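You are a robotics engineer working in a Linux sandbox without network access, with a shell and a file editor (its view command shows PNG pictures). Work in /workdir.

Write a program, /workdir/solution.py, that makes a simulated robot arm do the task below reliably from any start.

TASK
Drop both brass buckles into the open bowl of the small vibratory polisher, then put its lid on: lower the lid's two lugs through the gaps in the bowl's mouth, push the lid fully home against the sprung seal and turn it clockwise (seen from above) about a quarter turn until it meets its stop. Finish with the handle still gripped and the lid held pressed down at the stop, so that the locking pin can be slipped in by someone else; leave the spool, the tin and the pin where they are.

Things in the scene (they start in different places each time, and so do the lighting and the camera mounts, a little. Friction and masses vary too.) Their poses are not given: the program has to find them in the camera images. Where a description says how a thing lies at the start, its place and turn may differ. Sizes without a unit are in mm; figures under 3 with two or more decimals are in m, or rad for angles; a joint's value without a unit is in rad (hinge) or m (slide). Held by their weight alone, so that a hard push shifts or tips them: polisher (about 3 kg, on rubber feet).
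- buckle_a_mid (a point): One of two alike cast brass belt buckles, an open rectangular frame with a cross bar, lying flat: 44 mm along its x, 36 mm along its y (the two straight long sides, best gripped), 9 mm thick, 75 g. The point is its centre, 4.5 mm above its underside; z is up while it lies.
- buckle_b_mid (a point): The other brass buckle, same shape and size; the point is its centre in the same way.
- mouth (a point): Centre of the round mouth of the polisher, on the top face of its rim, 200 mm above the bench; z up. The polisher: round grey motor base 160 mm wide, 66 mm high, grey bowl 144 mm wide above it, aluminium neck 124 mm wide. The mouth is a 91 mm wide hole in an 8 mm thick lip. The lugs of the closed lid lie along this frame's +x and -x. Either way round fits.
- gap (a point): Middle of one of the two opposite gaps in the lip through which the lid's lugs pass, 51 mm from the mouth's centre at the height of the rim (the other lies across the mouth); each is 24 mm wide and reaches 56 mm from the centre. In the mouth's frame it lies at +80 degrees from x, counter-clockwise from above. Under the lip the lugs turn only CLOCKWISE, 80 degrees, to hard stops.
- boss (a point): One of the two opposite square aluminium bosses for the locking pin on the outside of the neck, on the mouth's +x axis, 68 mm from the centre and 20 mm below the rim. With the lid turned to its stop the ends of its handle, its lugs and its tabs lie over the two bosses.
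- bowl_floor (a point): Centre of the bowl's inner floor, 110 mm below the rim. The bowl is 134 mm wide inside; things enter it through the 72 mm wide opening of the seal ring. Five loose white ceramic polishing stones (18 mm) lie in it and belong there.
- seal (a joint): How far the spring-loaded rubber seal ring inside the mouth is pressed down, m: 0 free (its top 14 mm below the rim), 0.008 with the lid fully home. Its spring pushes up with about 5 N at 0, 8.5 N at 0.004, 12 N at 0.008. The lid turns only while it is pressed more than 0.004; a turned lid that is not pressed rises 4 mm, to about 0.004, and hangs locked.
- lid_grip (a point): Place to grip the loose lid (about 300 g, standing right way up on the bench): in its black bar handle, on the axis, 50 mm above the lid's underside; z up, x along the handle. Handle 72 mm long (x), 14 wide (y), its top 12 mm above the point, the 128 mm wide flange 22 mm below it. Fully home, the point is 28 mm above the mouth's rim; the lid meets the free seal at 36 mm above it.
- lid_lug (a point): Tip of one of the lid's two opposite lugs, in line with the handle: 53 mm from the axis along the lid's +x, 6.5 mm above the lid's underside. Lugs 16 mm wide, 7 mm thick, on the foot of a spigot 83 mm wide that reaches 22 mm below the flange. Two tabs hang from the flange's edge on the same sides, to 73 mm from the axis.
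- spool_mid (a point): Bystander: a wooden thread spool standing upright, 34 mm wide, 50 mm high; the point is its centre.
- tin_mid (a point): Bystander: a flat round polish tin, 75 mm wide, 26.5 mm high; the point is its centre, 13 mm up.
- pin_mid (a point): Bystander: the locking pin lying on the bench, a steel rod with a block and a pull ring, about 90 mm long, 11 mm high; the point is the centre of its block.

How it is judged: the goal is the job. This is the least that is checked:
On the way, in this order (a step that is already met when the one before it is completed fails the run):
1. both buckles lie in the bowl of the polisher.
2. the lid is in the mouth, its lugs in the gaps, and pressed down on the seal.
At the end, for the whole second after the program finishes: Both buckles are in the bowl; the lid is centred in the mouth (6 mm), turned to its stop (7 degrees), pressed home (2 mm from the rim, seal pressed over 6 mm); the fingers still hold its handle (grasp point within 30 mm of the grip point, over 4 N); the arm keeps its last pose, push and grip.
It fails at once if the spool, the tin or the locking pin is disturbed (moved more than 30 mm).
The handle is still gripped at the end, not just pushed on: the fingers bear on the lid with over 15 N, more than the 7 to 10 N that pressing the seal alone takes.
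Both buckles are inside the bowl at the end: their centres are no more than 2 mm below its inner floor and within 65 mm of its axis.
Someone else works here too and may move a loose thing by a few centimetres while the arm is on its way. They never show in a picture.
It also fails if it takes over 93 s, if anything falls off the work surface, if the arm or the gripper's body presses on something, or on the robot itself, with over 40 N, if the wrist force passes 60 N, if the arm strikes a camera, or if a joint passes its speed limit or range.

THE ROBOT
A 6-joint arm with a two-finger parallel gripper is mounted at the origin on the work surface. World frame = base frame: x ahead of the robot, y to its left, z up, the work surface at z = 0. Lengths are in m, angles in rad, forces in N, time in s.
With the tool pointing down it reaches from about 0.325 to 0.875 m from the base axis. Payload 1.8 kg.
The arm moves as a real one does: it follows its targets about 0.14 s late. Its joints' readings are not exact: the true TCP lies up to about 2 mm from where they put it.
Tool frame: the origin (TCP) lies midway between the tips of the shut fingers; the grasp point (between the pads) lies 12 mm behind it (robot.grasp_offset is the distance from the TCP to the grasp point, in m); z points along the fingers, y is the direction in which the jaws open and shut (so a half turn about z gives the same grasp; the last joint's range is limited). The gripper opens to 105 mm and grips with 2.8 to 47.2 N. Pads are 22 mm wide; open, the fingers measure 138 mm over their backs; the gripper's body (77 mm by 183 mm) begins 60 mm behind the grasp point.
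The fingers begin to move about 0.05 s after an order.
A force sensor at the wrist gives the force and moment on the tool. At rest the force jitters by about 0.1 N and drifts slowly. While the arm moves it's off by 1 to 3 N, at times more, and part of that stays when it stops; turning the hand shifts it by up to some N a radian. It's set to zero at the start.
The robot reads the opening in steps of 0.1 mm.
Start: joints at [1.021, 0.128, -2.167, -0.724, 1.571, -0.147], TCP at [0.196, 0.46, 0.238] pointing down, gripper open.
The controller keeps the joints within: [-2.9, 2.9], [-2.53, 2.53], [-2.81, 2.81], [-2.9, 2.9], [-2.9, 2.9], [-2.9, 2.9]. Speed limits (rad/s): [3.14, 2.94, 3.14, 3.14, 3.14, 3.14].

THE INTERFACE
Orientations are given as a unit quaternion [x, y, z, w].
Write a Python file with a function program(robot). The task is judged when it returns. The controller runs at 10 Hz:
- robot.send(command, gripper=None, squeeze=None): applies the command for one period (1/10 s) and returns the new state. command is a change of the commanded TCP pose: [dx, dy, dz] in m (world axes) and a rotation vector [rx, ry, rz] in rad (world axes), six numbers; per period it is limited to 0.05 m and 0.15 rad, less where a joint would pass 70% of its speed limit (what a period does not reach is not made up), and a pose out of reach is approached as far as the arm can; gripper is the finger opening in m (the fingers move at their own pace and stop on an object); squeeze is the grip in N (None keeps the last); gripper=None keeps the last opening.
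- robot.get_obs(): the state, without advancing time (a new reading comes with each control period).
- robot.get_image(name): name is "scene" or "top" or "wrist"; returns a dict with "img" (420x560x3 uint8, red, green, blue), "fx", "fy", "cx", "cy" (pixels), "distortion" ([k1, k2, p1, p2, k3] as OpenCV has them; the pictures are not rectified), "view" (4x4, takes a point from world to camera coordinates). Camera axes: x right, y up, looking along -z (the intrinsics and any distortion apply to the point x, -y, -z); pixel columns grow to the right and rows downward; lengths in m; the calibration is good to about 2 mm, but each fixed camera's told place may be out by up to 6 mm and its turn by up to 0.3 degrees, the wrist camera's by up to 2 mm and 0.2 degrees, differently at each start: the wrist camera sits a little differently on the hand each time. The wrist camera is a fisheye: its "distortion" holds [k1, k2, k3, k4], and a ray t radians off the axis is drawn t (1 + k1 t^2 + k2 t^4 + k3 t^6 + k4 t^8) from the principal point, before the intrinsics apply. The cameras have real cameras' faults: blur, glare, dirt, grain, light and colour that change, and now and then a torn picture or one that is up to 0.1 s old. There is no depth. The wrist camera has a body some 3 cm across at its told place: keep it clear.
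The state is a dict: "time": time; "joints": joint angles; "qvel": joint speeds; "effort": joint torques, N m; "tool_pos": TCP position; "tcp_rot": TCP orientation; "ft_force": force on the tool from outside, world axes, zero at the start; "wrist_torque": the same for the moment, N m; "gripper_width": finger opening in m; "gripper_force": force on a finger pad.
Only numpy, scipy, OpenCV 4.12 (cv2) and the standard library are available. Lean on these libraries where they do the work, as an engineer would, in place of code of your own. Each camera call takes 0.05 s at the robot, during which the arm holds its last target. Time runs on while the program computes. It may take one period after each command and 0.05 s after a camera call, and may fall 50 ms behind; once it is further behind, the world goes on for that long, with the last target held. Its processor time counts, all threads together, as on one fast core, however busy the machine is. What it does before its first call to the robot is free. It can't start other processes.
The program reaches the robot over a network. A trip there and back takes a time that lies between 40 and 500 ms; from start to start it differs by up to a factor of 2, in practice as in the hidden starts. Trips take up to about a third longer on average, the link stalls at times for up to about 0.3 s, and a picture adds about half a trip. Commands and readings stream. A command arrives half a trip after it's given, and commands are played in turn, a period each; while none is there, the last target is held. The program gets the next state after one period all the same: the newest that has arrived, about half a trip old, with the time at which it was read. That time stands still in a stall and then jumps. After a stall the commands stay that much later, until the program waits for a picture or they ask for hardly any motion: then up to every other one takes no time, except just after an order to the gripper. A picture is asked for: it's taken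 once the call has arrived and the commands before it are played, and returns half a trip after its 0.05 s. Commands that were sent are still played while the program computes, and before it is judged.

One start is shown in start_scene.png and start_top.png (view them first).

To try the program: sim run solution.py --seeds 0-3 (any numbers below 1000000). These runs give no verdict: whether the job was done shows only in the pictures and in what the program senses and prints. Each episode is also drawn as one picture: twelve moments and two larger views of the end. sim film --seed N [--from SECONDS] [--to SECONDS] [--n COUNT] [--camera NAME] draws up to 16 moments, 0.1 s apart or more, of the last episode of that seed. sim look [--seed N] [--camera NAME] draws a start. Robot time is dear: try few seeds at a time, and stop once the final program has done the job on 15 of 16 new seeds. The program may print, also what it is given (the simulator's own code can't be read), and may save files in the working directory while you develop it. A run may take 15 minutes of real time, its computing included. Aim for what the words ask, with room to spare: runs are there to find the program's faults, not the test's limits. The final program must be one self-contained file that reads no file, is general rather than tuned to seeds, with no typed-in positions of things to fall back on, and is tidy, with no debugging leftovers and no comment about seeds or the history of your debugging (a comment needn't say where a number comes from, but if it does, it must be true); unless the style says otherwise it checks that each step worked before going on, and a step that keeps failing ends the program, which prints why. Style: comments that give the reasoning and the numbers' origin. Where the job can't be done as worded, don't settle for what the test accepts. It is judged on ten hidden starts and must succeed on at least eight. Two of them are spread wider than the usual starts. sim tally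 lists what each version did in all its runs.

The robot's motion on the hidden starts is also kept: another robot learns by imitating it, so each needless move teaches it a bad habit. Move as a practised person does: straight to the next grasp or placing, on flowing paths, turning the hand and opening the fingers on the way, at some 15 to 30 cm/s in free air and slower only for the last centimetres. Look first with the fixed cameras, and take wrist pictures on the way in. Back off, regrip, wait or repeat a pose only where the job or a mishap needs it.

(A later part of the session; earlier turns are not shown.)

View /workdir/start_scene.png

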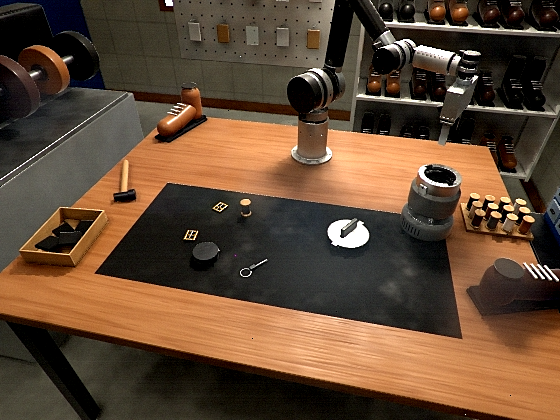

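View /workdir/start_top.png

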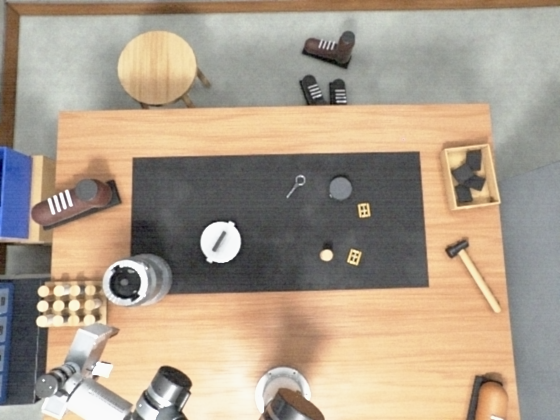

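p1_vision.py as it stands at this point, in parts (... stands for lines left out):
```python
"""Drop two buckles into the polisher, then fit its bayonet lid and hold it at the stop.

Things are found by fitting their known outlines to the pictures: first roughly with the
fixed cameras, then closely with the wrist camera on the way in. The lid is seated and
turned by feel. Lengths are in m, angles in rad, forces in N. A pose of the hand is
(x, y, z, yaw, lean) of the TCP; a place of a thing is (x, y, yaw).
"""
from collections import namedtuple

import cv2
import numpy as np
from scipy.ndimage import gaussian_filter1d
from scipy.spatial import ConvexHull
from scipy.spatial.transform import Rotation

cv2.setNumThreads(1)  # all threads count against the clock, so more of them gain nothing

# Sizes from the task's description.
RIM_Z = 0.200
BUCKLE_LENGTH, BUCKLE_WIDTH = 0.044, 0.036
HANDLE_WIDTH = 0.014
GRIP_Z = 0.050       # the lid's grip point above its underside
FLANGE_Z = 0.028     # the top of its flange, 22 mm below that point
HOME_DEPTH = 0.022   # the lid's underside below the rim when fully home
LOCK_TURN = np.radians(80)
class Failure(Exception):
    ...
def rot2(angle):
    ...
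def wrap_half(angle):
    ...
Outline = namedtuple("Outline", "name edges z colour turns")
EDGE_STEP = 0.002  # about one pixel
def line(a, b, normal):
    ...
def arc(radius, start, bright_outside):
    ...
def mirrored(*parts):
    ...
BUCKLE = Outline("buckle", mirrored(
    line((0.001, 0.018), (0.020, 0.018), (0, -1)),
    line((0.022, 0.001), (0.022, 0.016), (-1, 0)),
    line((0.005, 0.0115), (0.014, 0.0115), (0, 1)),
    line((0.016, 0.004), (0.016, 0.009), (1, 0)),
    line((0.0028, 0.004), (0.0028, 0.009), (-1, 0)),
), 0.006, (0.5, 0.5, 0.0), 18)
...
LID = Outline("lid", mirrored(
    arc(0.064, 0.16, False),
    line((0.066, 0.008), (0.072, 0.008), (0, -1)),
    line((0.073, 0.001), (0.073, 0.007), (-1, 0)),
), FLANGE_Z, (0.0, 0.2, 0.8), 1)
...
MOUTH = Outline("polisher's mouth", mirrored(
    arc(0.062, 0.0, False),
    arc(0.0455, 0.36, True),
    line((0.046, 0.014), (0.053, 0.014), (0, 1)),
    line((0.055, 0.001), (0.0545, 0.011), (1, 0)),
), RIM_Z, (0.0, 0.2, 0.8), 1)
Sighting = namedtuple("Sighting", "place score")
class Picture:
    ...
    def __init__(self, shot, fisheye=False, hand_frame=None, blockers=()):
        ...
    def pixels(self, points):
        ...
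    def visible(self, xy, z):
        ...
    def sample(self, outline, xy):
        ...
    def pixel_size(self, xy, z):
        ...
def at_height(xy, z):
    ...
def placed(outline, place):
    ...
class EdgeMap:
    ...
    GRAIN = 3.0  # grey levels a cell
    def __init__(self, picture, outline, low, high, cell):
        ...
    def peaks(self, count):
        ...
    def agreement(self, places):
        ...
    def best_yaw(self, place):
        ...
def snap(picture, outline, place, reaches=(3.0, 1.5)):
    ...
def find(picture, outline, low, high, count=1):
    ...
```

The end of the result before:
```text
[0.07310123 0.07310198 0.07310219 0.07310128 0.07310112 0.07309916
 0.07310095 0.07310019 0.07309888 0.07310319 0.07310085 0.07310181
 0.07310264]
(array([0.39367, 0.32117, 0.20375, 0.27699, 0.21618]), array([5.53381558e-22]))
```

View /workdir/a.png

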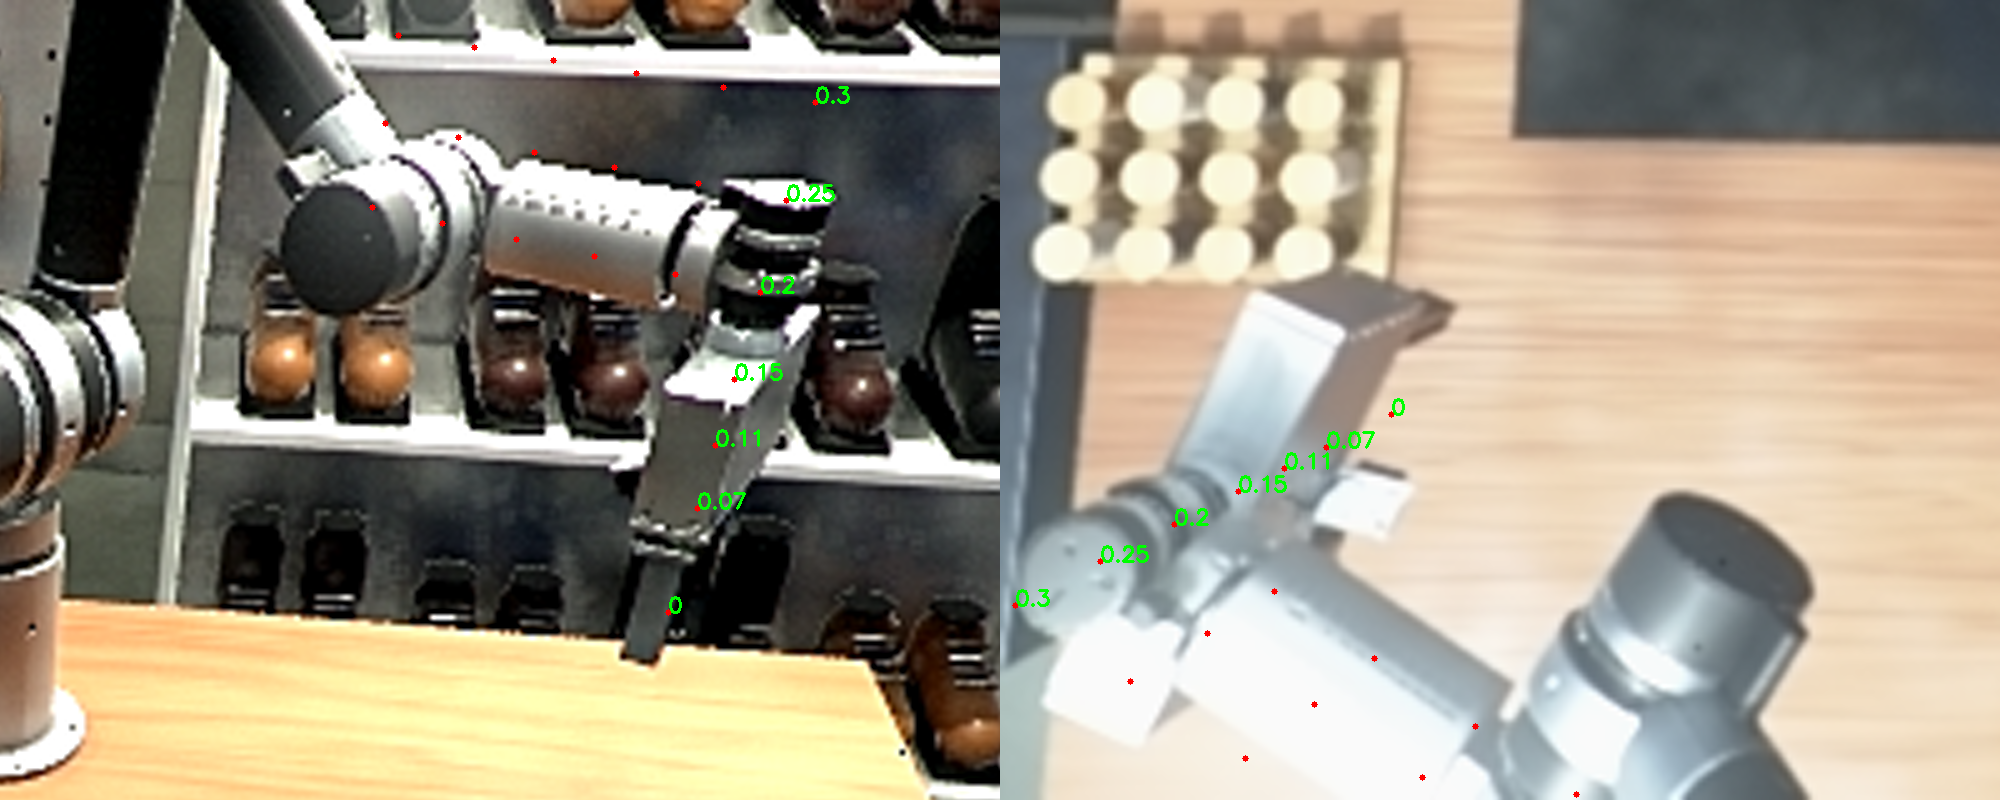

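```bash
cd /workdir; cat > p2_motion.py <<'E'


# ---------------------------------------------------------------- the arm's shape

# Fitted to the joint and TCP readings: the wrist centre lies 216 mm up the tool's axis and
# 73 mm beside the base's axis; from it a 204 mm link runs back, square to the tool.
WRIST_UP, WRIST_ASIDE, LINK_LENGTH = 0.216, 0.0731, 0.204
ROLL_LIMIT = 2.6  # of the last joint's 2.9; also keeps the camera out from under that link


def orientation(pose):
    """Fingers down, tool x at the yaw, the top of the hand leaning towards its +x."""
    pose = np.asarray(pose)
    return Rotation.from_euler("ZYX", np.stack([pose[..., 3], pose[..., 4], 0 * pose[..., 3] + np.pi], -1))


def hand_spheres():
    """Spheres (x, y, z, radius) in the tool frame that mark the hand's outer faces."""
    # The body is a bar 183 mm long with its motor standing out on the -x side (77 mm in all).
    corners = np.array([(0.025, 0.092), (-0.035, 0.092), (-0.058, 0.025), (-0.058, -0.025),
                        (-0.035, -0.092), (0.025, -0.092), (0.025, 0.092)])
    ring = np.vstack([np.linspace(a, b, 4, endpoint=False) for a, b in zip(corners, corners[1:])])
    body = [(x, y, z, 0.0) for x, y in ring for z in (-0.072, -0.165)]
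    fingers = [(0.0, y, z, 0.011) for y in (-0.036, 0.0, 0.036) for z in (-0.011, -0.045)]
    camera = [(0.082, 0.0, -0.154, 0.022)]
    return np.array(body + fingers + camera)


HAND = hand_spheres()
HELD_LID = np.array([(0.06 * np.cos(a), 0.06 * np.sin(a), 0.024, 0.015) for a in np.arange(12) * np.pi / 6])


def wrist_of(poses):
    """Wrist centre, the link's outward direction and the arm plane's normal for each pose."""
    up = -orientation(poses).as_matrix()[:, :, 2]
    centre = poses[:, :3] + WRIST_UP * up
    base_turn = (np.arctan2(centre[:, 1], centre[:, 0])
                 - np.arcsin(np.minimum(WRIST_ASIDE / np.hypot(centre[:, 0], centre[:, 1]), 1)))
    normal = np.c_[-np.sin(base_turn), np.cos(base_turn), 0 * base_turn]
    outward = np.cross(normal, up)
    return centre, outward / np.linalg.norm(outward, axis=1, keepdims=True), normal


def within_range(poses):
    """Whether the arm reaches each pose with the last joint in range. Yaws are never
    wrapped, so the last joint's angle is simply the link's heading less the yaw."""
    centre, outward, _ = wrist_of(poses)
    reach = np.hypot(centre[:, 0], centre[:, 1])
    roll = np.arctan2(outward[:, 1], outward[:, 0]) - poses[:, 3]
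    return (np.abs(roll) < ROLL_LIMIT) & (reach > 0.325) & (reach < 0.87)


def arm_spheres(poses, hand=HAND):
    """Centres (pose, sphere, xyz) and radii of the hand, the link and the joint behind it.
    The link (radii from the pictures) hangs lower than the rim when a buckle is grasped."""
    held = poses[:, None, :3] + hand[:, :3] @ orientation(poses).as_matrix().transpose(0, 2, 1)
    centre, outward, normal = wrist_of(poses)
    link = [centre - s * outward for s in np.linspace(0, LINK_LENGTH, 7)]
    joint = [link[-1] - s * normal for s in np.linspace(0, 0.10, 4)]
    return (np.concatenate([held, np.stack(link + joint, 1)], 1),
            np.r_[hand[:, 3], [0.039] * len(link), [0.045] * len(joint)])


# Obstacles are upright cylinders (x, y, radius, height).
def polisher_cylinders(place):
    return [(*place[:2], 0.080, 0.066), (*place[:2], 0.074, RIM_Z)]


def lid_cylinders(place):
    return [(*place[:2], 0.070, FLANGE_Z), (*place[:2], 0.037, GRIP_Z + 0.012)]


def clearance(poses, cylinders):
    centres, radii = arm_spheres(poses)
    gaps = [np.hypot(np.maximum(np.hypot(centres[..., 0] - x, centres[..., 1] - y) - radius, 0),
                     np.maximum(centres[..., 2] - height, 0)) - radii for x, y, radius, height in cylinders]
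    return np.min(gaps, axis=(0, 2))


# ---------------------------------------------------------------- paths

PERIOD = 0.1
CRUISE, ACCELERATION = 0.28, 0.8
METRIC = np.array([1, 1, 1, 0.22, 0.22])  # a radian counts as 0.22 m: at most 1.3 rad/s
PATH_STEP = 0.004


def ease(s):
    s = np.clip(s, 0, 1)
    return s * s * (3 - 2 * s)


def lengths(path):
    return np.r_[0, np.cumsum(np.linalg.norm(np.diff(path * METRIC, axis=0), axis=1))]


def along(path, distances):
    known = lengths(path)
    return np.stack([np.interp(distances, known, column) for column in path.T], 1)


def route(start, goal, cylinders, rise, drop, hand=HAND):
    """A string pulled taut over the obstacles, with its corners rounded. It leaves straight
    up for `rise` and arrives straight down for `drop`, which keeps it over the low things."""
    s = np.linspace(0, 1, 41)
    track = start + s[:, None] * (goal - start)
    # Bow outwards where the straight line would pass too near the base for the arm.
    radius = np.hypot(track[:, 0], track[:, 1])
    track[:, :2] *= (np.maximum(radius, min(0.36, radius[0], radius[-1])) / radius)[:, None]

    centres, radii = arm_spheres(track, hand)
    below_tcp = track[:, 2:3] - centres[..., 2] + radii
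    floor = np.full(len(s), min(start[2] + rise, goal[2] + drop))
    floor[[0, -1]] = start[2] + rise, goal[2] + drop
    margin = 0.03  # covers the fixed cameras' error and what the rounding cuts off
    for x, y, size, height in cylinders:
        over = np.hypot(centres[..., 0] - x, centres[..., 1] - y) < size + radii + margin
        floor = np.maximum(floor, np.where(over, height + margin + below_tcp, 0).max(1))
    outline = np.r_[np.c_[s, floor], [(0, -1), (1, -1)]]
    tops = np.sort([i for i in ConvexHull(outline).vertices if i < len(s)])
    track[:, 2] = np.interp(s, s[tops], floor[tops])

    path = np.vstack([start, track, goal])
    total = lengths(path)[-1]
    path = along(path, np.linspace(0, total, int(total / PATH_STEP) + 2))
    # Padding by point reflection keeps both ends in place under the smoothing.
    sigma = 0.03 / PATH_STEP
    pad = int(4 * sigma) + 1
    padded = np.pad(path, ((pad, pad), (0, 0)), mode="reflect", reflect_type="odd")
    return gaussian_filter1d(padded, sigma, axis=0)[pad:-pad]


def descent(start, goal):
    """Straight down to the goal, with any sideways correction made in the first two thirds."""
    s = np.linspace(0, 1, 30)[:, None]
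    return start + np.where([0, 0, 1, 0, 0], s, ease(1.5 * s)) * (goal - start)


def timed(path, end_speed, slow_zone):
    """One pose a period along the path: as fast as cruise speed, bends and acceleration
    allow, and no faster than `end_speed` over the last `slow_zone` of it."""
    total = lengths(path)[-1]
    if total < 1e-4:
        return path[-1:]
    s, ds = np.linspace(0, total, int(total / PATH_STEP) + 8, retstep=True)
    points = along(path, s)[:, :3]
    bend = np.linalg.norm(np.gradient(np.gradient(points, ds, axis=0), ds, axis=0), axis=1)
    speed = np.minimum(CRUISE, np.sqrt(ACCELERATION / (bend + 1e-6)))
    speed[s >= total - slow_zone] = end_speed
    speed[0] = 0.0
    # v^2 may change by no more than 2 a d between any two points of the path.
    speed = np.sqrt((speed ** 2 + 2 * ACCELERATION * np.abs(s[:, None] - s)).min(1))
    times = np.r_[0, np.cumsum(2 * ds / (speed[1:] + speed[:-1]))]
    ticks = np.linspace(0, times[-1], int(np.ceil(times[-1] / PERIOD)) + 1)[1:]
    return along(path, np.interp(ticks, times, s))


# ---------------------------------------------------------------- the robot

class Arm:
    """Keeps track of the commanded pose, which the interface only lets us change."""

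    def __init__(self, robot):
        self.robot = robot
        self.state = robot.get_obs()
        x_axis = Rotation.from_quat(self.state["tcp_rot"]).as_matrix()[:, 0]
        self.pose = np.array([*self.state["tool_pos"], np.arctan2(x_axis[1], x_axis[0]), 0.0])
        self.camera_on_hand = None

    @property
    def force(self):
        return np.asarray(self.state["ft_force"])

    def step(self, pose=None, **grip):
        """One period: go to the pose, or hold the last one."""
        pose = self.pose if pose is None else np.array(pose)
        turn = (orientation(pose) * orientation(self.pose).inv()).as_rotvec()
        self.state = self.robot.send([*(pose[:3] - self.pose[:3]), *turn], **grip)
        self.pose = pose

    def follow(self, path, end_speed=0.0, slow_zone=0.0, opening=None, max_push=None):
        """Follow a path, setting the fingers on the way. Stops and returns False if
        something pushes the hand up, or aside, by more than `max_push`."""
        before = self.force
        for pose in timed(path, end_speed, slow_zone):
            self.step(pose, gripper=opening)
            opening = None
            if max_push and np.linalg.norm(self.force - before) > max_push:
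                return False
        return True

    def holds(self, width):
        """Whether the fingers press on something of about this width."""
        return abs(self.state["gripper_width"] - width) < 0.004 and self.state["gripper_force"] > 10

    def grip(self, width, squeeze):
        """Shut the fingers and tell whether they have caught something of this width."""
        self.step(gripper=0.0, squeeze=squeeze)
        for _ in range(25):
            last = self.state
            self.step()
            still = (self.state["time"] > last["time"]
                     and abs(self.state["gripper_width"] - last["gripper_width"]) < 0.0005)
            if self.state["gripper_force"] > 0.7 * squeeze and (still or self.holds(width)):
                break
            if self.state["gripper_width"] < width / 2:
                break
        return self.holds(width)

    def let_go(self, opening):
        """Open the fingers and wait until they are well apart."""
        self.step(gripper=opening)
        for _ in range(15):
            if self.state["gripper_width"] > opening - 0.006:
                break
            self.step()

    def wrist_picture(self, load=None):
        """`load`: half sizes (x, y) of what is held at the fingertips and blocks the view."""
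        shot = self.robot.get_image("wrist")
        self.state = self.robot.get_obs()
        half = self.state["gripper_width"] / 2
        # The body's and fingers' outlines as this camera sees them.
        blockers = [((-0.06, -0.095, -0.17), (0.024, 0.095, -0.094)),
                    ((-0.013, half - 0.002, -0.1), (0.013, half + 0.017, 0.002)),
                    ((-0.013, -half - 0.017, -0.1), (0.013, -half + 0.002, 0.002))]
        if load:
            blockers.append(((-load[0], -load[1], -0.008), (load[0], load[1], 0.012)))
        frame = np.eye(4)
        frame[:3, :3] = Rotation.from_quat(self.state["tcp_rot"]).as_matrix()
        frame[:3, 3] = self.state["tool_pos"]
        return Picture(shot, True, frame, blockers)
E
cat > p3_task.py <<'E'


# ---------------------------------------------------------------- the job

GOOD_SCORE = 0.55   # true sightings score 0.6 to 0.95, look-alikes mostly under 0.5
BENCH = (0.24, -0.60), (0.85, 0.60)  # the search area: the reachable bench ahead of the robot
MOVED = 0.018       # more than the fixed cameras' error, so the thing itself has been moved
ATTEMPTS = 3

Grasp = namedtuple("Grasp", "pose width")
MouthView = namedtuple("MouthView", "place hand_yaw error")


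def distance(a, b):
    return np.hypot(a[0] - b[0], a[1] - b[1])


def raised(pose, height):
    return pose + [0, 0, height, 0, 0]


class Job:
    def __init__(self, robot):
        self.robot = robot
        self.arm = Arm(robot)
        self.mouth = self.lid = None
        self.mouth_views = []
        self.camera_shift = np.zeros(2)

    def run(self):
        top = Picture(self.robot.get_image("top"))
        self.mouth, = self.survey(MOUTH, 1, top)
        self.lid, = self.survey(LID, 1, top)
        # The buckle nearer the polisher comes second, when the polisher's place is known exactly.
        buckles = sorted(self.survey(BUCKLE, 2, top), key=lambda b: -distance(b, self.mouth))
        self.load_bowl(buckles)
        lid_in_hand = self.pick_lid()
        free_force = self.seat_lid(lid_in_hand)
        self.turn_lid(lid_in_hand, free_force)

    # ---- looking

    def survey(self, outline, count, picture=None):
        """Places of `count` things. The top camera is the more exact; the scene camera
        and fresh pictures fill in what it misses."""
        places = []
        for camera in ("top", "scene", "top", "scene"):
            picture = picture or Picture(self.robot.get_image(camera))
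            for place, score in find(picture, outline, *BENCH, count + 2):
                if (score > GOOD_SCORE and not self.behind_mouth(picture, outline, place)
                        and all(distance(place, p) > BUCKLE_WIDTH for p in places)):
                    places.append(place)
            if len(places) >= count:
                return places[:count]
            picture = None
        raise Failure(f"the fixed cameras do not show the {outline.name}")

    def behind_mouth(self, picture, outline, place):
        """Whether a thing seen 'on the bench' is really the rim, or lies inside the bowl."""
        if outline is MOUTH:
            return False
        share = (picture.eye[2] - RIM_Z) / (picture.eye[2] - outline.z)
        return distance(picture.eye[:2] + share * (place[:2] - picture.eye[:2]), self.mouth) < 0.045

    def look(self, outline, expected, load=None, picture=None):
        """The thing's place by the wrist camera, or None. A poor picture is taken again, and
        so is a surprising one: it may have been torn, or old and so out of step with the arm."""
        for attempt in range(ATTEMPTS):
            picture = picture or self.arm.wrist_picture(load)
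            found = [s.place for s in find(picture, outline, expected[:2] - 0.07, expected[:2] + 0.07, 2)
                     if s.score > GOOD_SCORE]
            if found:
                place = min(found, key=lambda p: distance(p, expected))
                if attempt or distance(place, expected) < MOVED:
                    return place
            picture = None
        return None

    def note_mouth(self, place, error):
        """Merge a wrist sighting, good to about `error`, with the earlier ones. The camera sits
        up to 2 mm off on the hand; that shift turns with the hand, so it is solved for too."""
        if distance(place, self.mouth) > MOVED:
            self.mouth_views = []
        self.mouth_views.append(MouthView(place, self.arm.pose[3], error))
        self.solve_mouth()

    def solve_mouth(self, shift_across=None):
        views = self.mouth_views

        def misfit(unknown):
            mouth, shift = unknown[:2], unknown[2:]
            rows = [(mouth + rot2(v.hand_yaw) @ shift - v.place[:2]) / v.error for v in views]
            if shift_across is not None:
                rows.append([(shift[1] - shift_across) / 0.0004])
            return np.concatenate(rows + [shift / 0.0015])

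        fit = least_squares(misfit, [*views[-1].place[:2], 0, 0], loss="soft_l1", x_scale=0.001).x
        yaws = [views[-1].place[2] + wrap_half(v.place[2] - views[-1].place[2]) for v in views]
        self.mouth, self.camera_shift = np.array([*fit[:2], np.median(yaws)]), fit[2:]

    # ---- grasping

    def obstacles(self, outline):
        return polisher_cylinders(self.mouth) + (lid_cylinders(self.lid) if outline is BUCKLE else [])

    def plan_grasp(self, outline, place):
        """The plainest grasp with room for the arm. Beside the polisher the hand may lean about
        the jaws' axis (the fingertips stay level), take a buckle by its ends, or stand a little
        to one side, so that the shutting fingers draw the thing towards them."""
        if outline is BUCKLE:
            sides, leans = [(0, BUCKLE_WIDTH, 0), (np.pi / 2, BUCKLE_LENGTH, 2.0)], range(-30, 31, 5)
        else:
            sides, leans = [(0, HANDLE_WIDTH, 0)], range(-15, 16, 5)
        options = []
        for (turn, width, cost), lean, aside, half_turns in product(
                sides, np.radians(leans), (0, -0.005, 0.005), (-1, 0, 1)):
            yaw = self.arm.pose[3] + wrap_half(place[2] + turn - self.arm.pose[3]) + half_turns * np.pi
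            if outline is BUCKLE:
                # The pads' lowest corner 2.5 mm up, just over the arm's 2 mm error.
                back, z = 0.003 * np.sin(lean), 0.0025 + 0.011 * abs(np.sin(lean))
            else:
                back, z = self.robot.grasp_offset * np.array([np.sin(lean), -np.cos(lean)]) + [0, GRIP_Z]
            xy = place[:2] + rot2(yaw) @ [-back, aside]
            cost += abs(yaw - self.arm.pose[3]) + 6 * abs(lean) + 500 * abs(aside)
            options.append((*xy, z, yaw, lean, width, cost))
        options = np.array(options)
        options = options[within_range(options[:, :5])]
        if not len(options):
            raise Failure(f"the {outline.name} is out of reach")
        room = clearance(options[:, :5], polisher_cylinders(self.mouth))
        # The costs are in radians of turning. Room is wanted up to 15 mm, and dearly; beside
        # the lid, which may be nudged without harm, 5 mm will do.
        costs = options[:, 6] + 600 * np.maximum(0.015 - room, 0)
        if outline is BUCKLE:
            costs += 300 * np.maximum(0.005 - clearance(options[:, :5], lid_cylinders(self.lid)), 0)
        best = np.argmin(costs)
        if room[best] <= 0:
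            raise Failure(f"the {outline.name} stands too close to the polisher for the hand")
        return Grasp(options[best, :5], options[best, 5])

    def try_grasp(self, outline, place, spare, squeeze):
        """Fly in, correct the aim from a wrist picture, go down and grip, with the fingers
        opened by `spare` more than the thing is wide. Returns the thing's place (None if it
        is not there) and the width held (None after a miss)."""
        arm = self.arm
        # The picture is taken late, in case the thing is moved, but above the spool and the handle.
        hover = 0.068 if outline is BUCKLE else 0.055
        grasp = self.plan_grasp(outline, place)
        drop = 0.05
        for _ in range(ATTEMPTS):
            arm.follow(route(arm.pose, raised(grasp.pose, hover), self.obstacles(outline), 0.0, drop)
                       if drop else descent(arm.pose, raised(grasp.pose, hover)), opening=grasp.width + spare)
            place = self.look(outline, place)
            if place is None:
                return None, None
            aimed, grasp = grasp, self.plan_grasp(outline, place)
            regripped = np.abs(grasp.pose[3:] - aimed.pose[3:]).max() > 0.3
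            if distance(grasp.pose, aimed.pose) < 3 * MOVED and not regripped:
                break
            drop = 0.01
        landed = arm.follow(descent(arm.pose, grasp.pose), 0.04, 0.008, max_push=12)
        if landed and arm.grip(grasp.width, squeeze):
            return place, grasp.width
        arm.let_go(grasp.width + spare)
        arm.follow(descent(arm.pose, raised(grasp.pose, hover)))
        return place, None

    # ---- the buckles

    def load_bowl(self, buckles):
        misses = 0
        while buckles:
            # 9 mm spare a side: well over the aim's error, yet clear of the neighbours.
            place, width = self.try_grasp(BUCKLE, buckles[0], 0.018, 25)
            if width and self.drop_in_bowl(width):
                del buckles[np.argmin([distance(b, place) for b in buckles])]
                continue
            misses += 1
            print("a buckle was missed or dropped")
            if misses >= ATTEMPTS:
                raise Failure("could not bring a buckle to the bowl")
            if place is None or width:
                buckles = sorted(self.survey(BUCKLE, len(buckles)), key=lambda b: distance(b, self.arm.pose))
            else:
                buckles[0] = place

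    def drop_in_bowl(self, width):
        """Carry the held buckle over the mouth and let it fall; False if it was lost on the way.
        Opened fingers are wider than the seal's hole, so they stay just above the rim."""
        arm = self.arm
        dip = 0.022 * abs(np.sin(arm.pose[4]))  # of its end, once a leaning hand is upright again
        goal = np.array([*self.mouth[:2], RIM_Z + 0.005 + dip, arm.pose[3], 0.0])
        while not within_range(goal[None])[0] and abs(goal[3]) > 0.5:
            goal[3] -= 0.1 * np.sign(goal[3])
        arm.follow(route(arm.pose, raised(goal, 0.035), self.obstacles(BUCKLE), 0.085, 0.015))
        if not arm.holds(width):
            return False
        place = self.look(MOUTH, self.mouth, load=(0.025, 0.025))
        if place is None:
            raise Failure("the wrist camera does not show the polisher's mouth")
        self.note_mouth(place, 0.003)  # the arm has not quite stopped
        goal[:2] = self.mouth[:2] + rot2(goal[3]) @ self.camera_shift
        arm.follow(descent(arm.pose, goal))
        arm.step()  # the arm is 0.14 s late; a buckle let go on the move would fly on
        if not arm.holds(width):
            return False
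        arm.let_go(BUCKLE_WIDTH + 0.018 if width == BUCKLE_WIDTH else width + 0.012)

        # This still, close picture shows whether the buckle fell, and is the best one of the mouth.
        picture = arm.wrist_picture()
        on_rim = BUCKLE._replace(z=RIM_Z + 0.004)
        if find(picture, on_rim, self.mouth[:2] - 0.06, self.mouth[:2] + 0.06)[0].score > 0.65:
            raise Failure("a buckle has stayed on the polisher's rim")
        place = self.look(MOUTH, self.mouth, picture=picture)
        if place is not None:
            self.note_mouth(place, 0.0006)
        return True

    # ---- the lid

    def pick_lid(self):
        """Grip the handle; returns the centre of the lid's underside relative to the TCP,
        in level axes that turn with the hand's yaw."""
        arm = self.arm
        for _ in range(ATTEMPTS):
            # Nearly the full grip: the handle has to take the push and the turn without slipping.
            place, width = self.try_grasp(LID, self.lid, 0.030, 45)
            self.lid = self.survey(LID, 1)[0] if place is None else place
            if width:
                break
            print("the lid's handle was missed")
        else:
            raise Failure("could not grip the lid")
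        # The fingers have squared the lid and centred it across the handle. Where it sits along
        # the handle has to be seen; any offset seen across it is the camera's own shift.
        back = -self.robot.grasp_offset * np.sin(arm.pose[4])
        seen = self.look(LID, np.array([*(arm.pose[:2] - rot2(arm.pose[3]) @ [back, 0]), arm.pose[3]]))
        tcp = np.asarray(arm.state["tool_pos"])
        ahead, across = rot2(-arm.pose[3]) @ ((self.lid if seen is None else seen)[:2] - tcp[:2])
        self.solve_mouth(across if seen is not None and abs(across) < 0.004 else None)
        return np.array([ahead - self.camera_shift[0], 0.0, -tcp[2]])

    def lid_pose(self, lid_in_hand, yaw, height, centre=None):
        """The hand's pose that puts the lid's underside `height` above the mouth."""
        centre = self.mouth[:2] if centre is None else centre
        return np.array([*(centre - rot2(yaw) @ lid_in_hand[:2]), RIM_Z + height - lid_in_hand[2],
                         yaw, self.arm.pose[4]])

    def entry_yaw(self, lid_in_hand):
        """The nearest yaw that puts the lugs over the gaps and leaves range for the turn."""
        now = self.arm.pose[3]
        for yaw in sorted(now + wrap_half(self.mouth[2] - now) + np.pi * np.arange(-2, 3), key=lambda y: abs(y - now)):
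            if within_range(np.array([self.lid_pose(lid_in_hand, y, 0) for y in (yaw, yaw - LOCK_TURN)])).all():
                return yaw
        raise Failure("the polisher is out of reach")

    def seat_lid(self, lid_in_hand):
        arm = self.arm
        yaw = self.entry_yaw(lid_in_hand)
        above = self.lid_pose(lid_in_hand, yaw, 0.006)
        arm.follow(route(arm.pose, above, polisher_cylinders(self.mouth), 0.085, 0.04, np.r_[HAND, HELD_LID]), 0.02, 0.004)
        for _ in range(2):
            arm.step(raised(arm.pose, -0.001))
        free = arm.force
        while arm.force[2] - free[2] < 15 and arm.pose[2] > above[2] - 0.036:
            arm.step(raised(arm.pose, -0.001))
        for _ in range(6):
            arm.step()
        return free

    def turn_lid(self, lid_in_hand, free):
        arm = self.arm
        y0 = arm.pose[3]
        t0 = arm.state["wrist_torque"][2]
        while y0 - arm.pose[3] < np.radians(86) and arm.state["wrist_torque"][2] - t0 < 0.9:
            pose = self.lid_pose(lid_in_hand, arm.pose[3] - (0.06 if y0 - arm.pose[3] < np.radians(70) else 0.01), 0)
            pose[2] = arm.pose[2]
            arm.step(pose)
        for _ in range(6):
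            arm.step()


def program(robot):
    try:
        Job(robot).run()
    except Failure as failure:
        print(f"Stopped: {failure}.")
E
sed -i 's/^from collections import namedtuple/from collections import namedtuple\nfrom itertools import product/; s/^from scipy.spatial import ConvexHull/from scipy.optimize import least_squares\nfrom scipy.spatial import ConvexHull/' p1_vision.py
cat > devwrap.py <<'E'

# ---- development recorder
import pickle as _pk, os as _os, time as _tm
_program, _find = program, find
_LOG = dict(steps=[], pics=[], finds=[], notes=[])
class _Rec:
    def __init__(s, r): s.r = r; s.grasp_offset = r.grasp_offset
    def get_obs(s): return s.r.get_obs()
    def send(s, c, **k):
        o = s.r.send(c, **k); _LOG['steps'].append((np.array(c), k, o)); return o
    def get_image(s, n):
        im = s.r.get_image(n); _LOG['pics'].append((n, im, s.r.get_obs(), len(_LOG['steps']))); return im
def find(picture, outline, *a):
    S = _find(picture, outline, *a)
    _LOG['finds'].append((len(_LOG['pics']) - 1, outline.name, outline.z, [(s.place, s.score) for s in S], picture.hand_frame, picture.blockers))
    return S
_solve = Job.solve_mouth
def _s(self, *a):
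    _solve(self, *a); _LOG['notes'].append((len(_LOG['steps']), 'mouth', self.mouth, self.camera_shift))
Job.solve_mouth = _s
def program(robot):
    try: _program(_Rec(robot))
    finally:
        f = '/workdir/d/r%d.pkl' % (_tm.time_ns() // 1000000 % 10**9); _pk.dump(_LOG, open(f, 'wb')); print(f)
E
cat > build.sh <<'E'
cat p1_vision.py p2_motion.py p3_task.py > solution.py; cat solution.py devwrap.py > dev.py
E
sh build.sh
cat > tp.py <<'E'
from solution import *
import pickle,glob,time,types
np.set_printoptions(precision=3,suppress=True,linewidth=200)
D=pickle.load(open('d/p0.pkl','rb'))
class Rb:
    grasp_offset=.0115
    def get_obs(s):return D['obs']
for f in sorted(glob.glob('L/top*')):
    sh=dict(D['top']); sh['img']=cv2.imread(f)[...,::-1];P=Picture(sh)
    J=Job(Rb());J.mouth,=J.survey(MOUTH,1,P);J.lid,=J.survey(LID,1,P);B=sorted(J.survey(BUCKLE,2,P),key=lambda b:-distance(b,J.mouth))
    out=f[6:9]+f' m{J.mouth[:2]}'
    for o,p in((BUCKLE,B[0]),(BUCKLE,B[1]),(LID,J.lid)):
        t=time.process_time()
        try:g=J.plan_grasp(o,p)
        except Failure as e: out+=' FAIL';continue
        pa=route(J.arm.pose,raised(g.pose,.06),J.obstacles(o),0,.05);n=len(timed(pa,0,0));t=time.process_time()-t
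        c=clearance(np.r_[pa[8:],descent(pa[-1],g.pose)],polisher_cylinders(J.mouth)).min()
        m=np.array([*J.mouth[:2],.24,g.pose[3],0]);pb=route(g.pose,m,J.obstacles(o),.085,.015)
        out+=f' | d{distance(p,J.mouth)*1e3:4.0f} lean{np.degrees(g.pose[4]):4.0f} w{g.width*1e3:.0f} off{distance(p,g.pose)*1e3:.0f} turn{np.degrees(g.pose[3]-J.arm.pose[3]):5.0f} cl{clearance(g.pose[None],polisher_cylinders(J.mouth))[0]*1e3:4.0f}/{c*1e3:3.0f}/{clearance(pb[:-8],polisher_cylinders(J.mouth)).min()*1e3:3.0f} n{n}'
        J.arm.pose=raised(m,-.035)
    print(out,round(t,3))
E
OMP_NUM_THREADS=1 python3 tp.py
```

```text
100 m[0.56  0.104] | d 343 lean   0 w36 off0 turn  -62 cl 171/ 39/ 34 n36 | d 180 lean   0 w36 off0 turn   59 cl  20/ 20/ 20 n19 | d 365 lean   0 w14 off0 turn  -24 cl 158/ 22/ 35 n20 0.002
101 m[0.423 0.341] | d 736 lean   0 w36 off0 turn  -47 cl 472/ 56/ 36 n40 | d 627 lean   0 w36 off0 turn    6 cl 380/ 22/ 34 n29 | d 439 lean   0 w14 off0 turn   26 cl 231/ 22/ 35 n23 0.002
102 m[0.565 0.007] | d 329 lean   0 w36 off0 turn   36 cl 157/ 35/ 36 n37 | d 128 lean -20 w36 off1 turn  -56 cl  14/ 14/ 14 n20 | d 315 lean   0 w14 off0 turn   74 cl  91/ 22/ 36 n22 0.002
103 m[0.392 0.265] | d 668 lean   0 w36 off0 turn  -99 cl 393/ 33/ 37 n42 | d 517 lean   0 w36 off0 turn  -78 cl 291/ 22/ 36 n28 | d 363 lean   0 w14 off0 turn  -39 cl 137/ 22/ 35 n21 0.002
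104 m[ 0.58  -0.049] | d 279 lean   0 w36 off0 turn -103 cl 105/ 56/ 34 n38 | d 140 lean  10 w36 off1 turn  -62 cl  15/ 14/ 14 n19 | d 343 lean   0 w14 off0 turn   37 cl 169/ 22/ 36 n20 0.002
105 m[0.578 0.087] | d 455 lean   0 w36 off0 turn  -87 cl 274/116/ 35 n39 | d 451 lean   0 w36 off0 turn   54 cl 232/ 22/ 34 n25 | d 242 lean   0 w14 off0 turn  -26 cl  76/ 22/ 35 n16 0.002
106 m[0.413 0.318] | d 575 lean   0 w36 off0 turn  -61 cl 330/ 37/ 35 n36 | d 563 lean   0 w36 off0 turn  -49 cl 347/ 22/ 36 n28 | d 237 lean   0 w14 off0 turn   83 cl  68/ 22/ 34 n21 0.002
107 m[0.51  0.025] | d 275 lean   0 w36 off0 turn  -65 cl  99/ 32/ 33 n36 | d 145 lean  10 w44 off1 turn  -39 cl  15/ 15/ 15 n17 | d 262 lean   0 w14 off0 turn  -45 cl  49/ 22/ 36 n18 0.002
108 m[0.512 0.085] | d 515 lean   0 w36 off0 turn   16 cl 256/ 33/ 36 n41 | d 418 lean   0 w36 off0 turn  -72 cl 234/ 22/ 36 n25 | d 271 lean   0 w14 off0 turn   40 cl 101/ 22/ 35 n18 0.002
109 m[0.343 0.345] | d 785 lean   0 w36 off0 turn  -27 cl 502/ 32/ 35 n40 | d 662 lean   0 w36 off0 turn  -40 cl 399/ 22/ 36 n31 | d 419 lean   0 w14 off0 turn  -69 cl 205/ 22/ 37 n24 0.002
110 m[0.407 0.324] | d 471 lean   0 w36 off0 turn  -61 cl 247/ 33/ 35 n33 | d 444 lean   0 w36 off0 turn  -22 cl 250/ 22/ 34 n23 | d 294 lean   0 w14 off0 turn   -8 cl 137/ 22/ 36 n17 0.002
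111 m[0.465 0.08 ] | d 351 lean   0 w36 off0 turn -117 cl  91/ 30/ 37 n40 | d 209 lean   0 w36 off0 turn   60 cl  36/ 22/ 30 n19 | d 213 lean   0 w14 off0 turn   89 cl  76/ 22/ 35 n21 0.002
112 m[0.523 0.137] | d 624 lean   0 w36 off0 turn  -34 cl 378/ 71/ 34 n42 | d 349 lean   0 w36 off0 turn    2 cl 182/ 22/ 35 n20 | d 212 lean   0 w14 off0 turn  -71 cl  44/ 22/ 36 n19 0.002
113 m[0.5 0. ] | d 327 lean   0 w36 off0 turn -138 cl 169/ 35/ 36 n41 | d 307 lean   0 w36 off0 turn  -89 cl  49/ 22/ 34 n23 | d 414 lean   0 w14 off0 turn   69 cl 160/ 22/ 37 n24 0.002
114 m[0.366 0.251] | d 711 lean   0 w36 off0 turn  -84 cl 428/ 32/ 36 n42 | d 402 lean   0 w36 off0 turn   23 cl 186/ 22/ 34 n22 | d 268 lean   0 w14 off0 turn   56 cl  68/ 22/ 34 n19 0.002
115 m[0.373 0.374] | d 735 lean   0 w36 off0 turn  -75 cl 466/ 37/ 34 n40 | d 499 lean   0 w36 off0 turn  -58 cl 301/ 22/ 37 n26 | d 420 lean   0 w14 off0 turn   64 cl 236/ 22/ 35 n24 0.002
116 m[0.636 0.029] | d 580 lean   0 w36 off0 turn  -32 cl 379/131/ 35 n42 | d 323 lean   0 w36 off0 turn   37 cl 146/ 22/ 36 n20 | d 284 lean   0 w14 off0 turn  -57 cl 116/ 22/ 34 n19 0.002
117 m[0.575 0.021] | d 425 lean   0 w36 off0 turn   28 cl 249/ 63/ 36 n38 | d 293 lean   0 w36 off0 turn  -54 cl 119/ 22/ 36 n20 | d 313 lean   0 w14 off0 turn  -60 cl 164/ 22/ 36 n20 0.002
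118 m[0.44  0.243] | d 472 lean   0 w36 off0 turn   24 cl 263/ 43/ 36 n33 | d 412 lean   0 w36 off0 turn   12 cl 181/ 22/ 36 n22 | d 207 lean   0 w14 off0 turn  -70 cl  27/ 22/ 27 n19 0.002
119 m[0.481 0.145] | d 517 lean   0 w36 off0 turn   41 cl 268/ 36/ 35 n39 | d 238 lean   0 w36 off0 turn  -79 cl  63/ 22/ 34 n21 | d 270 lean   0 w14 off0 turn   64 cl 121/ 22/ 35 n20 0.002
120 m[0.593 0.055] | d 464 lean   0 w36 off0 turn -137 cl 253/ 59/ 36 n45 | d 361 lean   0 w36 off0 turn  -48 cl 220/ 22/ 36 n21 | d 325 lean   0 w14 off0 turn  166 cl 142/ 22/ 35 n32 0.002
121 m[ 0.64  -0.042] | d 354 lean   0 w36 off0 turn -120 cl 181/146/ 35 n38 | d 281 lean   0 w36 off0 turn  -64 cl 142/ 22/ 36 n20 | d 271 lean   0 w14 off0 turn  110 cl 108/ 22/ 35 n24 0.002
122 m[ 0.513 -0.006] | d 369 lean   0 w36 off0 turn  -13 cl 157/ 41/ 36 n38 | d 127 lean  25 w36 off1 turn  -62 cl  24/ 22/ 24 n20 | d 243 lean   0 w14 off0 turn  -61 cl  67/ 22/ 35 n19 0.002
123 m[0.328 0.323] | d 746 lean   0 w36 off0 turn   -9 cl 461/ 33/ 37 n39 | d 480 lean   0 w36 off0 turn    9 cl 243/ 22/ 35 n24 | d 379 lean   0 w14 off0 turn  -47 cl 156/ 22/ 35 n22 0.002
124 m[0.481 0.297] | d 726 lean   0 w36 off0 turn  -48 cl 468/ 99/ 35 n41 | d 505 lean   0 w36 off0 turn   90 cl 302/ 22/ 37 n29 | d 229 lean   0 w14 off0 turn  -88 cl  63/ 22/ 34 n21 0.002
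125 m[0.588 0.056] | d 405 lean   0 w36 off0 turn  -73 cl 207/ 63/ 34 n40 | d 320 lean   0 w36 off0 turn   59 cl 144/ 22/ 36 n21 | d 322 lean   0 w14 off0 turn   11 cl 154/ 22/ 35 n18 0.002
126 m[0.647 0.074] | d 519 lean   0 w36 off0 turn -141 cl 353/167/ 36 n43 | d 378 lean   0 w36 off0 turn   20 cl 200/ 22/ 34 n21 | d 247 lean   0 w14 off0 turn   55 cl  91/ 22/ 35 n18 0.002
127 m[0.445 0.077] | d 478 lean   0 w36 off0 turn  -24 cl 248/ 30/ 35 n39 | d 306 lean   0 w36 off0 turn   28 cl  77/ 22/ 34 n19 | d 324 lean   0 w14 off0 turn  -63 cl  86/ 22/ 34 n21 0.002
128 m[0.512 0.268] | d 683 lean   0 w36 off0 turn  -28 cl 438/108/ 36 n40 | d 607 lean   0 w36 off0 turn   33 cl 390/ 22/ 36 n29 | d 331 lean   0 w14 off0 turn   26 cl 153/ 22/ 36 n19 0.002
129 m[0.554 0.303] | d 692 lean   0 w36 off0 turn   16 cl 464/138/ 36 n38 | d 449 lean   0 w36 off0 turn  -20 cl 277/ 22/ 36 n23 | d 267 lean   0 w14 off0 turn  -90 cl  95/ 22/ 34 n22 0.002
130 m[0.344 0.381] | d 701 lean   0 w36 off0 turn  -13 cl 435/ 41/ 36 n36 | d 678 lean   0 w36 off0 turn -101 cl 420/ 22/ 36 n34 | d 402 lean   0 w14 off0 turn  -14 cl 241/ 22/ 37 n21 0.002
131 m[0.522 0.166] | d 535 lean   0 w36 off0 turn  -35 cl 303/ 74/ 34 n39 | d 447 lean   0 w36 off0 turn  -21 cl 251/ 22/ 35 n23 | d 262 lean   0 w14 off0 turn  -60 cl  78/ 22/ 36 n19 0.002
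132 m[0.507 0.328] | d 540 lean   0 w36 off0 turn -109 cl 348/112/ 36 n37 | d 476 lean   0 w36 off0 turn  -18 cl 313/ 22/ 36 n24 | d 353 lean   0 w14 off0 turn   79 cl 184/ 22/ 34 n23 0.002
133 m[0.519 0.137] | d 425 lean   0 w36 off0 turn -120 cl 210/ 33/ 35 n40 | d 280 lean   0 w36 off0 turn  -66 cl 137/ 22/ 36 n20 | d 227 lean   0 w14 off0 turn   11 cl  46/ 22/ 35 n15 0.002
134 m[0.43  0.352] | d 706 lean   5 w36 off0 turn   47 cl 435/ 53/ 36 n39 | d 691 lean   0 w36 off0 turn -101 cl 443/ 22/ 34 n35 | d 329 lean   0 w14 off0 turn   19 cl 163/ 22/ 35 n19 0.002
135 m[0.636 0.065] | d 449 lean   0 w36 off0 turn  -68 cl 279/154/ 34 n37 | d 175 lean   0 w36 off0 turn  -47 cl  30/ 22/ 29 n18 | d 321 lean   0 w14 off0 turn  -64 cl 152/ 22/ 35 n21 0.002
136 m[0.563 0.032] | d 376 lean   0 w36 off0 turn  -47 cl 205/ 72/ 35 n37 | d 250 lean   0 w36 off0 turn   89 cl  16/ 16/ 16 n22 | d 244 lean   0 w14 off0 turn   19 cl 111/ 22/ 35 n16 0.002
137 m[0.598 0.099] | d 448 lean   0 w36 off0 turn   32 cl 288/ 89/ 35 n35 | d 273 lean   5 w36 off0 turn   26 cl  99/ 22/ 35 n18 | d 383 lean   0 w14 off0 turn   43 cl 237/ 22/ 36 n21 0.002
138 m[0.526 0.147] | d 446 lean   0 w36 off0 turn  -14 cl 232/ 47/ 36 n37 | d 413 lean   0 w36 off0 turn  -43 cl 238/ 22/ 35 n23 | d 177 lean   0 w14 off0 turn  -68 cl  28/ 22/ 28 n19 0.002
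139 m[0.435 0.144] | d 448 lean   0 w36 off0 turn -130 cl 239/ 33/ 35 n40 | d 302 lean   0 w36 off0 turn    3 cl  97/ 22/ 36 n18 | d 287 lean  -5 w14 off1 turn  -26 cl  18/ 18/ 18 n18 0.002
140 m[ 0.61  -0.036] | d 208 lean   0 w36 off0 turn   37 cl  31/ 30/ 31 n37 | d 194 lean   5 w36 off0 turn -150 cl  23/ 22/ 23 n29 | d 378 lean   0 w14 off0 turn  -17 cl 200/ 22/ 37 n20 0.002
141 m[0.475 0.212] | d 573 lean   0 w36 off0 turn   36 cl 332/ 47/ 38 n38 | d 345 lean   0 w36 off0 turn  -66 cl 184/ 22/ 36 n22 | d 276 lean   0 w14 off0 turn   67 cl  99/ 22/ 36 n20 0.002
142 m[0.381 0.366] | d 623 lean   0 w36 off0 turn   -1 cl 381/ 41/ 36 n34 | d 504 lean   0 w36 off0 turn -112 cl 310/ 22/ 36 n30 | d 352 lean   0 w14 off0 turn    6 cl 208/ 22/ 36 n19 0.002
143 m[0.608 0.15 ] | d 568 lean   0 w36 off0 turn  -79 cl 393/149/ 35 n38 | d 400 lean   0 w36 off0 turn   72 cl 226/ 22/ 35 n24 | d 257 lean   0 w14 off0 turn   19 cl  85/ 22/ 35 n16 0.002
144 m[0.517 0.254] | d 632 lean   0 w36 off0 turn  -88 cl 398/122/ 35 n40 | d 381 lean   0 w36 off0 turn    5 cl 203/ 22/ 34 n21 | d 252 lean   0 w14 off0 turn   82 cl  87/ 22/ 35 n21 0.002
145 m[0.608 0.082] | d 433 lean   0 w36 off0 turn   19 cl 262/ 96/ 36 n35 | d 336 lean   0 w36 off0 turn  -55 cl 174/ 22/ 35 n21 | d 247 lean   0 w14 off0 turn   45 cl  75/ 22/ 35 n18 0.003
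146 m[ 0.56  -0.066] | d 402 lean   0 w36 off0 turn  -20 cl 187/ 43/ 36 n41 | d 252 lean   0 w36 off0 turn  -36 cl  73/ 22/ 33 n18 | d 317 lean   0 w14 off0 turn  -61 cl 128/ 22/ 35 n21 0.002
147 m[0.382 0.28 ] | d 742 lean   0 w36 off0 turn -105 cl 460/ 35/ 37 n44 | d 445 lean   0 w36 off0 turn   47 cl 235/ 22/ 35 n24 | d 186 lean   0 w14 off0 turn  -41 cl  49/ 22/ 35 n16 0.002
148 m[0.532 0.28 ] | d 615 lean   0 w36 off0 turn -114 cl 380/ 95/ 36 n42 | d 567 lean   0 w36 off0 turn  -65 cl 374/ 22/ 37 n29 | d 255 lean   0 w14 off0 turn   21 cl 118/ 22/ 36 n16 0.002
149 m[ 0.537 -0.009] | d 424 lean   0 w36 off0 turn  -32 cl 198/ 45/ 35 n41 | d 312 lean   0 w36 off0 turn  -10 cl 146/ 22/ 35 n18 | d 214 lean   0 w14 off0 turn   67 cl  77/ 22/ 35 n19 0.002
150 m[0.455 0.186] | d 540 lean   0 w36 off0 turn -131 cl 289/ 43/ 36 n43 | d 350 lean   0 w36 off0 turn   15 cl 122/ 22/ 37 n20 | d 197 lean   0 w14 off0 turn   57 cl  28/ 22/ 26 n18 0.002
151 m[0.445 0.362] | d 641 lean   0 w36 off0 turn  -80 cl 408/ 86/ 36 n37 | d 531 lean   0 w36 off0 turn   25 cl 334/ 22/ 35 n26 | d 266 lean   0 w14 off0 turn   28 cl  97/ 22/ 35 n17 0.002
152 m[0.465 0.45 ] | d 909 lean   0 w36 off0 turn  -50 cl 643/139/ 34 n42 | d 699 lean   0 w36 off0 turn  -65 cl 477/ 22/ 36 n33 | d 319 lean   0 w14 off0 turn   81 cl 154/ 22/ 35 n22 0.002
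153 m[0.531 0.098] | d 480 lean   0 w36 off0 turn  -23 cl 250/ 55/ 35 n39 | d 379 lean   0 w36 off0 turn  -24 cl 170/ 22/ 34 n21 | d 276 lean   0 w14 off0 turn   41 cl  78/ 22/ 36 n18 0.002
154 m[ 0.589 -0.057] | d 404 lean   0 w36 off0 turn   31 cl 190/ 34/ 36 n42 | d 317 lean   0 w36 off0 turn  -77 cl 151/ 22/ 36 n22 | d 291 lean   0 w14 off0 turn   48 cl 122/ 22/ 35 n19 0.002
155 m[0.523 0.025] | d 326 lean   0 w36 off0 turn  -58 cl 113/ 32/ 34 n38 | d 302 lean   0 w36 off0 turn  -49 cl 127/ 22/ 34 n20 | d 371 lean   0 w14 off0 turn   13 cl 101/ 22/ 34 n20 0.002
156 m[0.444 0.266] | d 691 lean   0 w36 off0 turn  -54 cl 432/ 64/ 35 n40 | d 552 lean   0 w36 off0 turn   88 cl 311/ 22/ 37 n30 | d 293 lean   0 w14 off0 turn  -66 cl 103/ 22/ 34 n20 0.002
157 m[0.44  0.207] | d 419 lean   0 w36 off0 turn  -60 cl 236/ 34/ 35 n33 | d 386 lean   0 w36 off0 turn   83 cl 186/ 22/ 37 n25 | d 214 lean   0 w14 off0 turn  -36 cl  36/ 22/ 34 n16 0.003
158 m[0.478 0.309] | d 521 lean   0 w36 off0 turn -129 cl 345/ 85/ 36 n37 | d 513 lean   0 w36 off0 turn   58 cl 292/ 22/ 35 n27 | d 271 lean   0 w14 off0 turn   76 cl 116/ 22/ 35 n21 0.002
159 m[0.486 0.366] | d 746 lean   0 w36 off0 turn   -8 cl 501/125/ 35 n38 | d 566 lean   0 w36 off0 turn  -30 cl 376/ 22/ 36 n27 | d 292 lean   0 w14 off0 turn   69 cl 130/ 22/ 35 n21 0.002
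```

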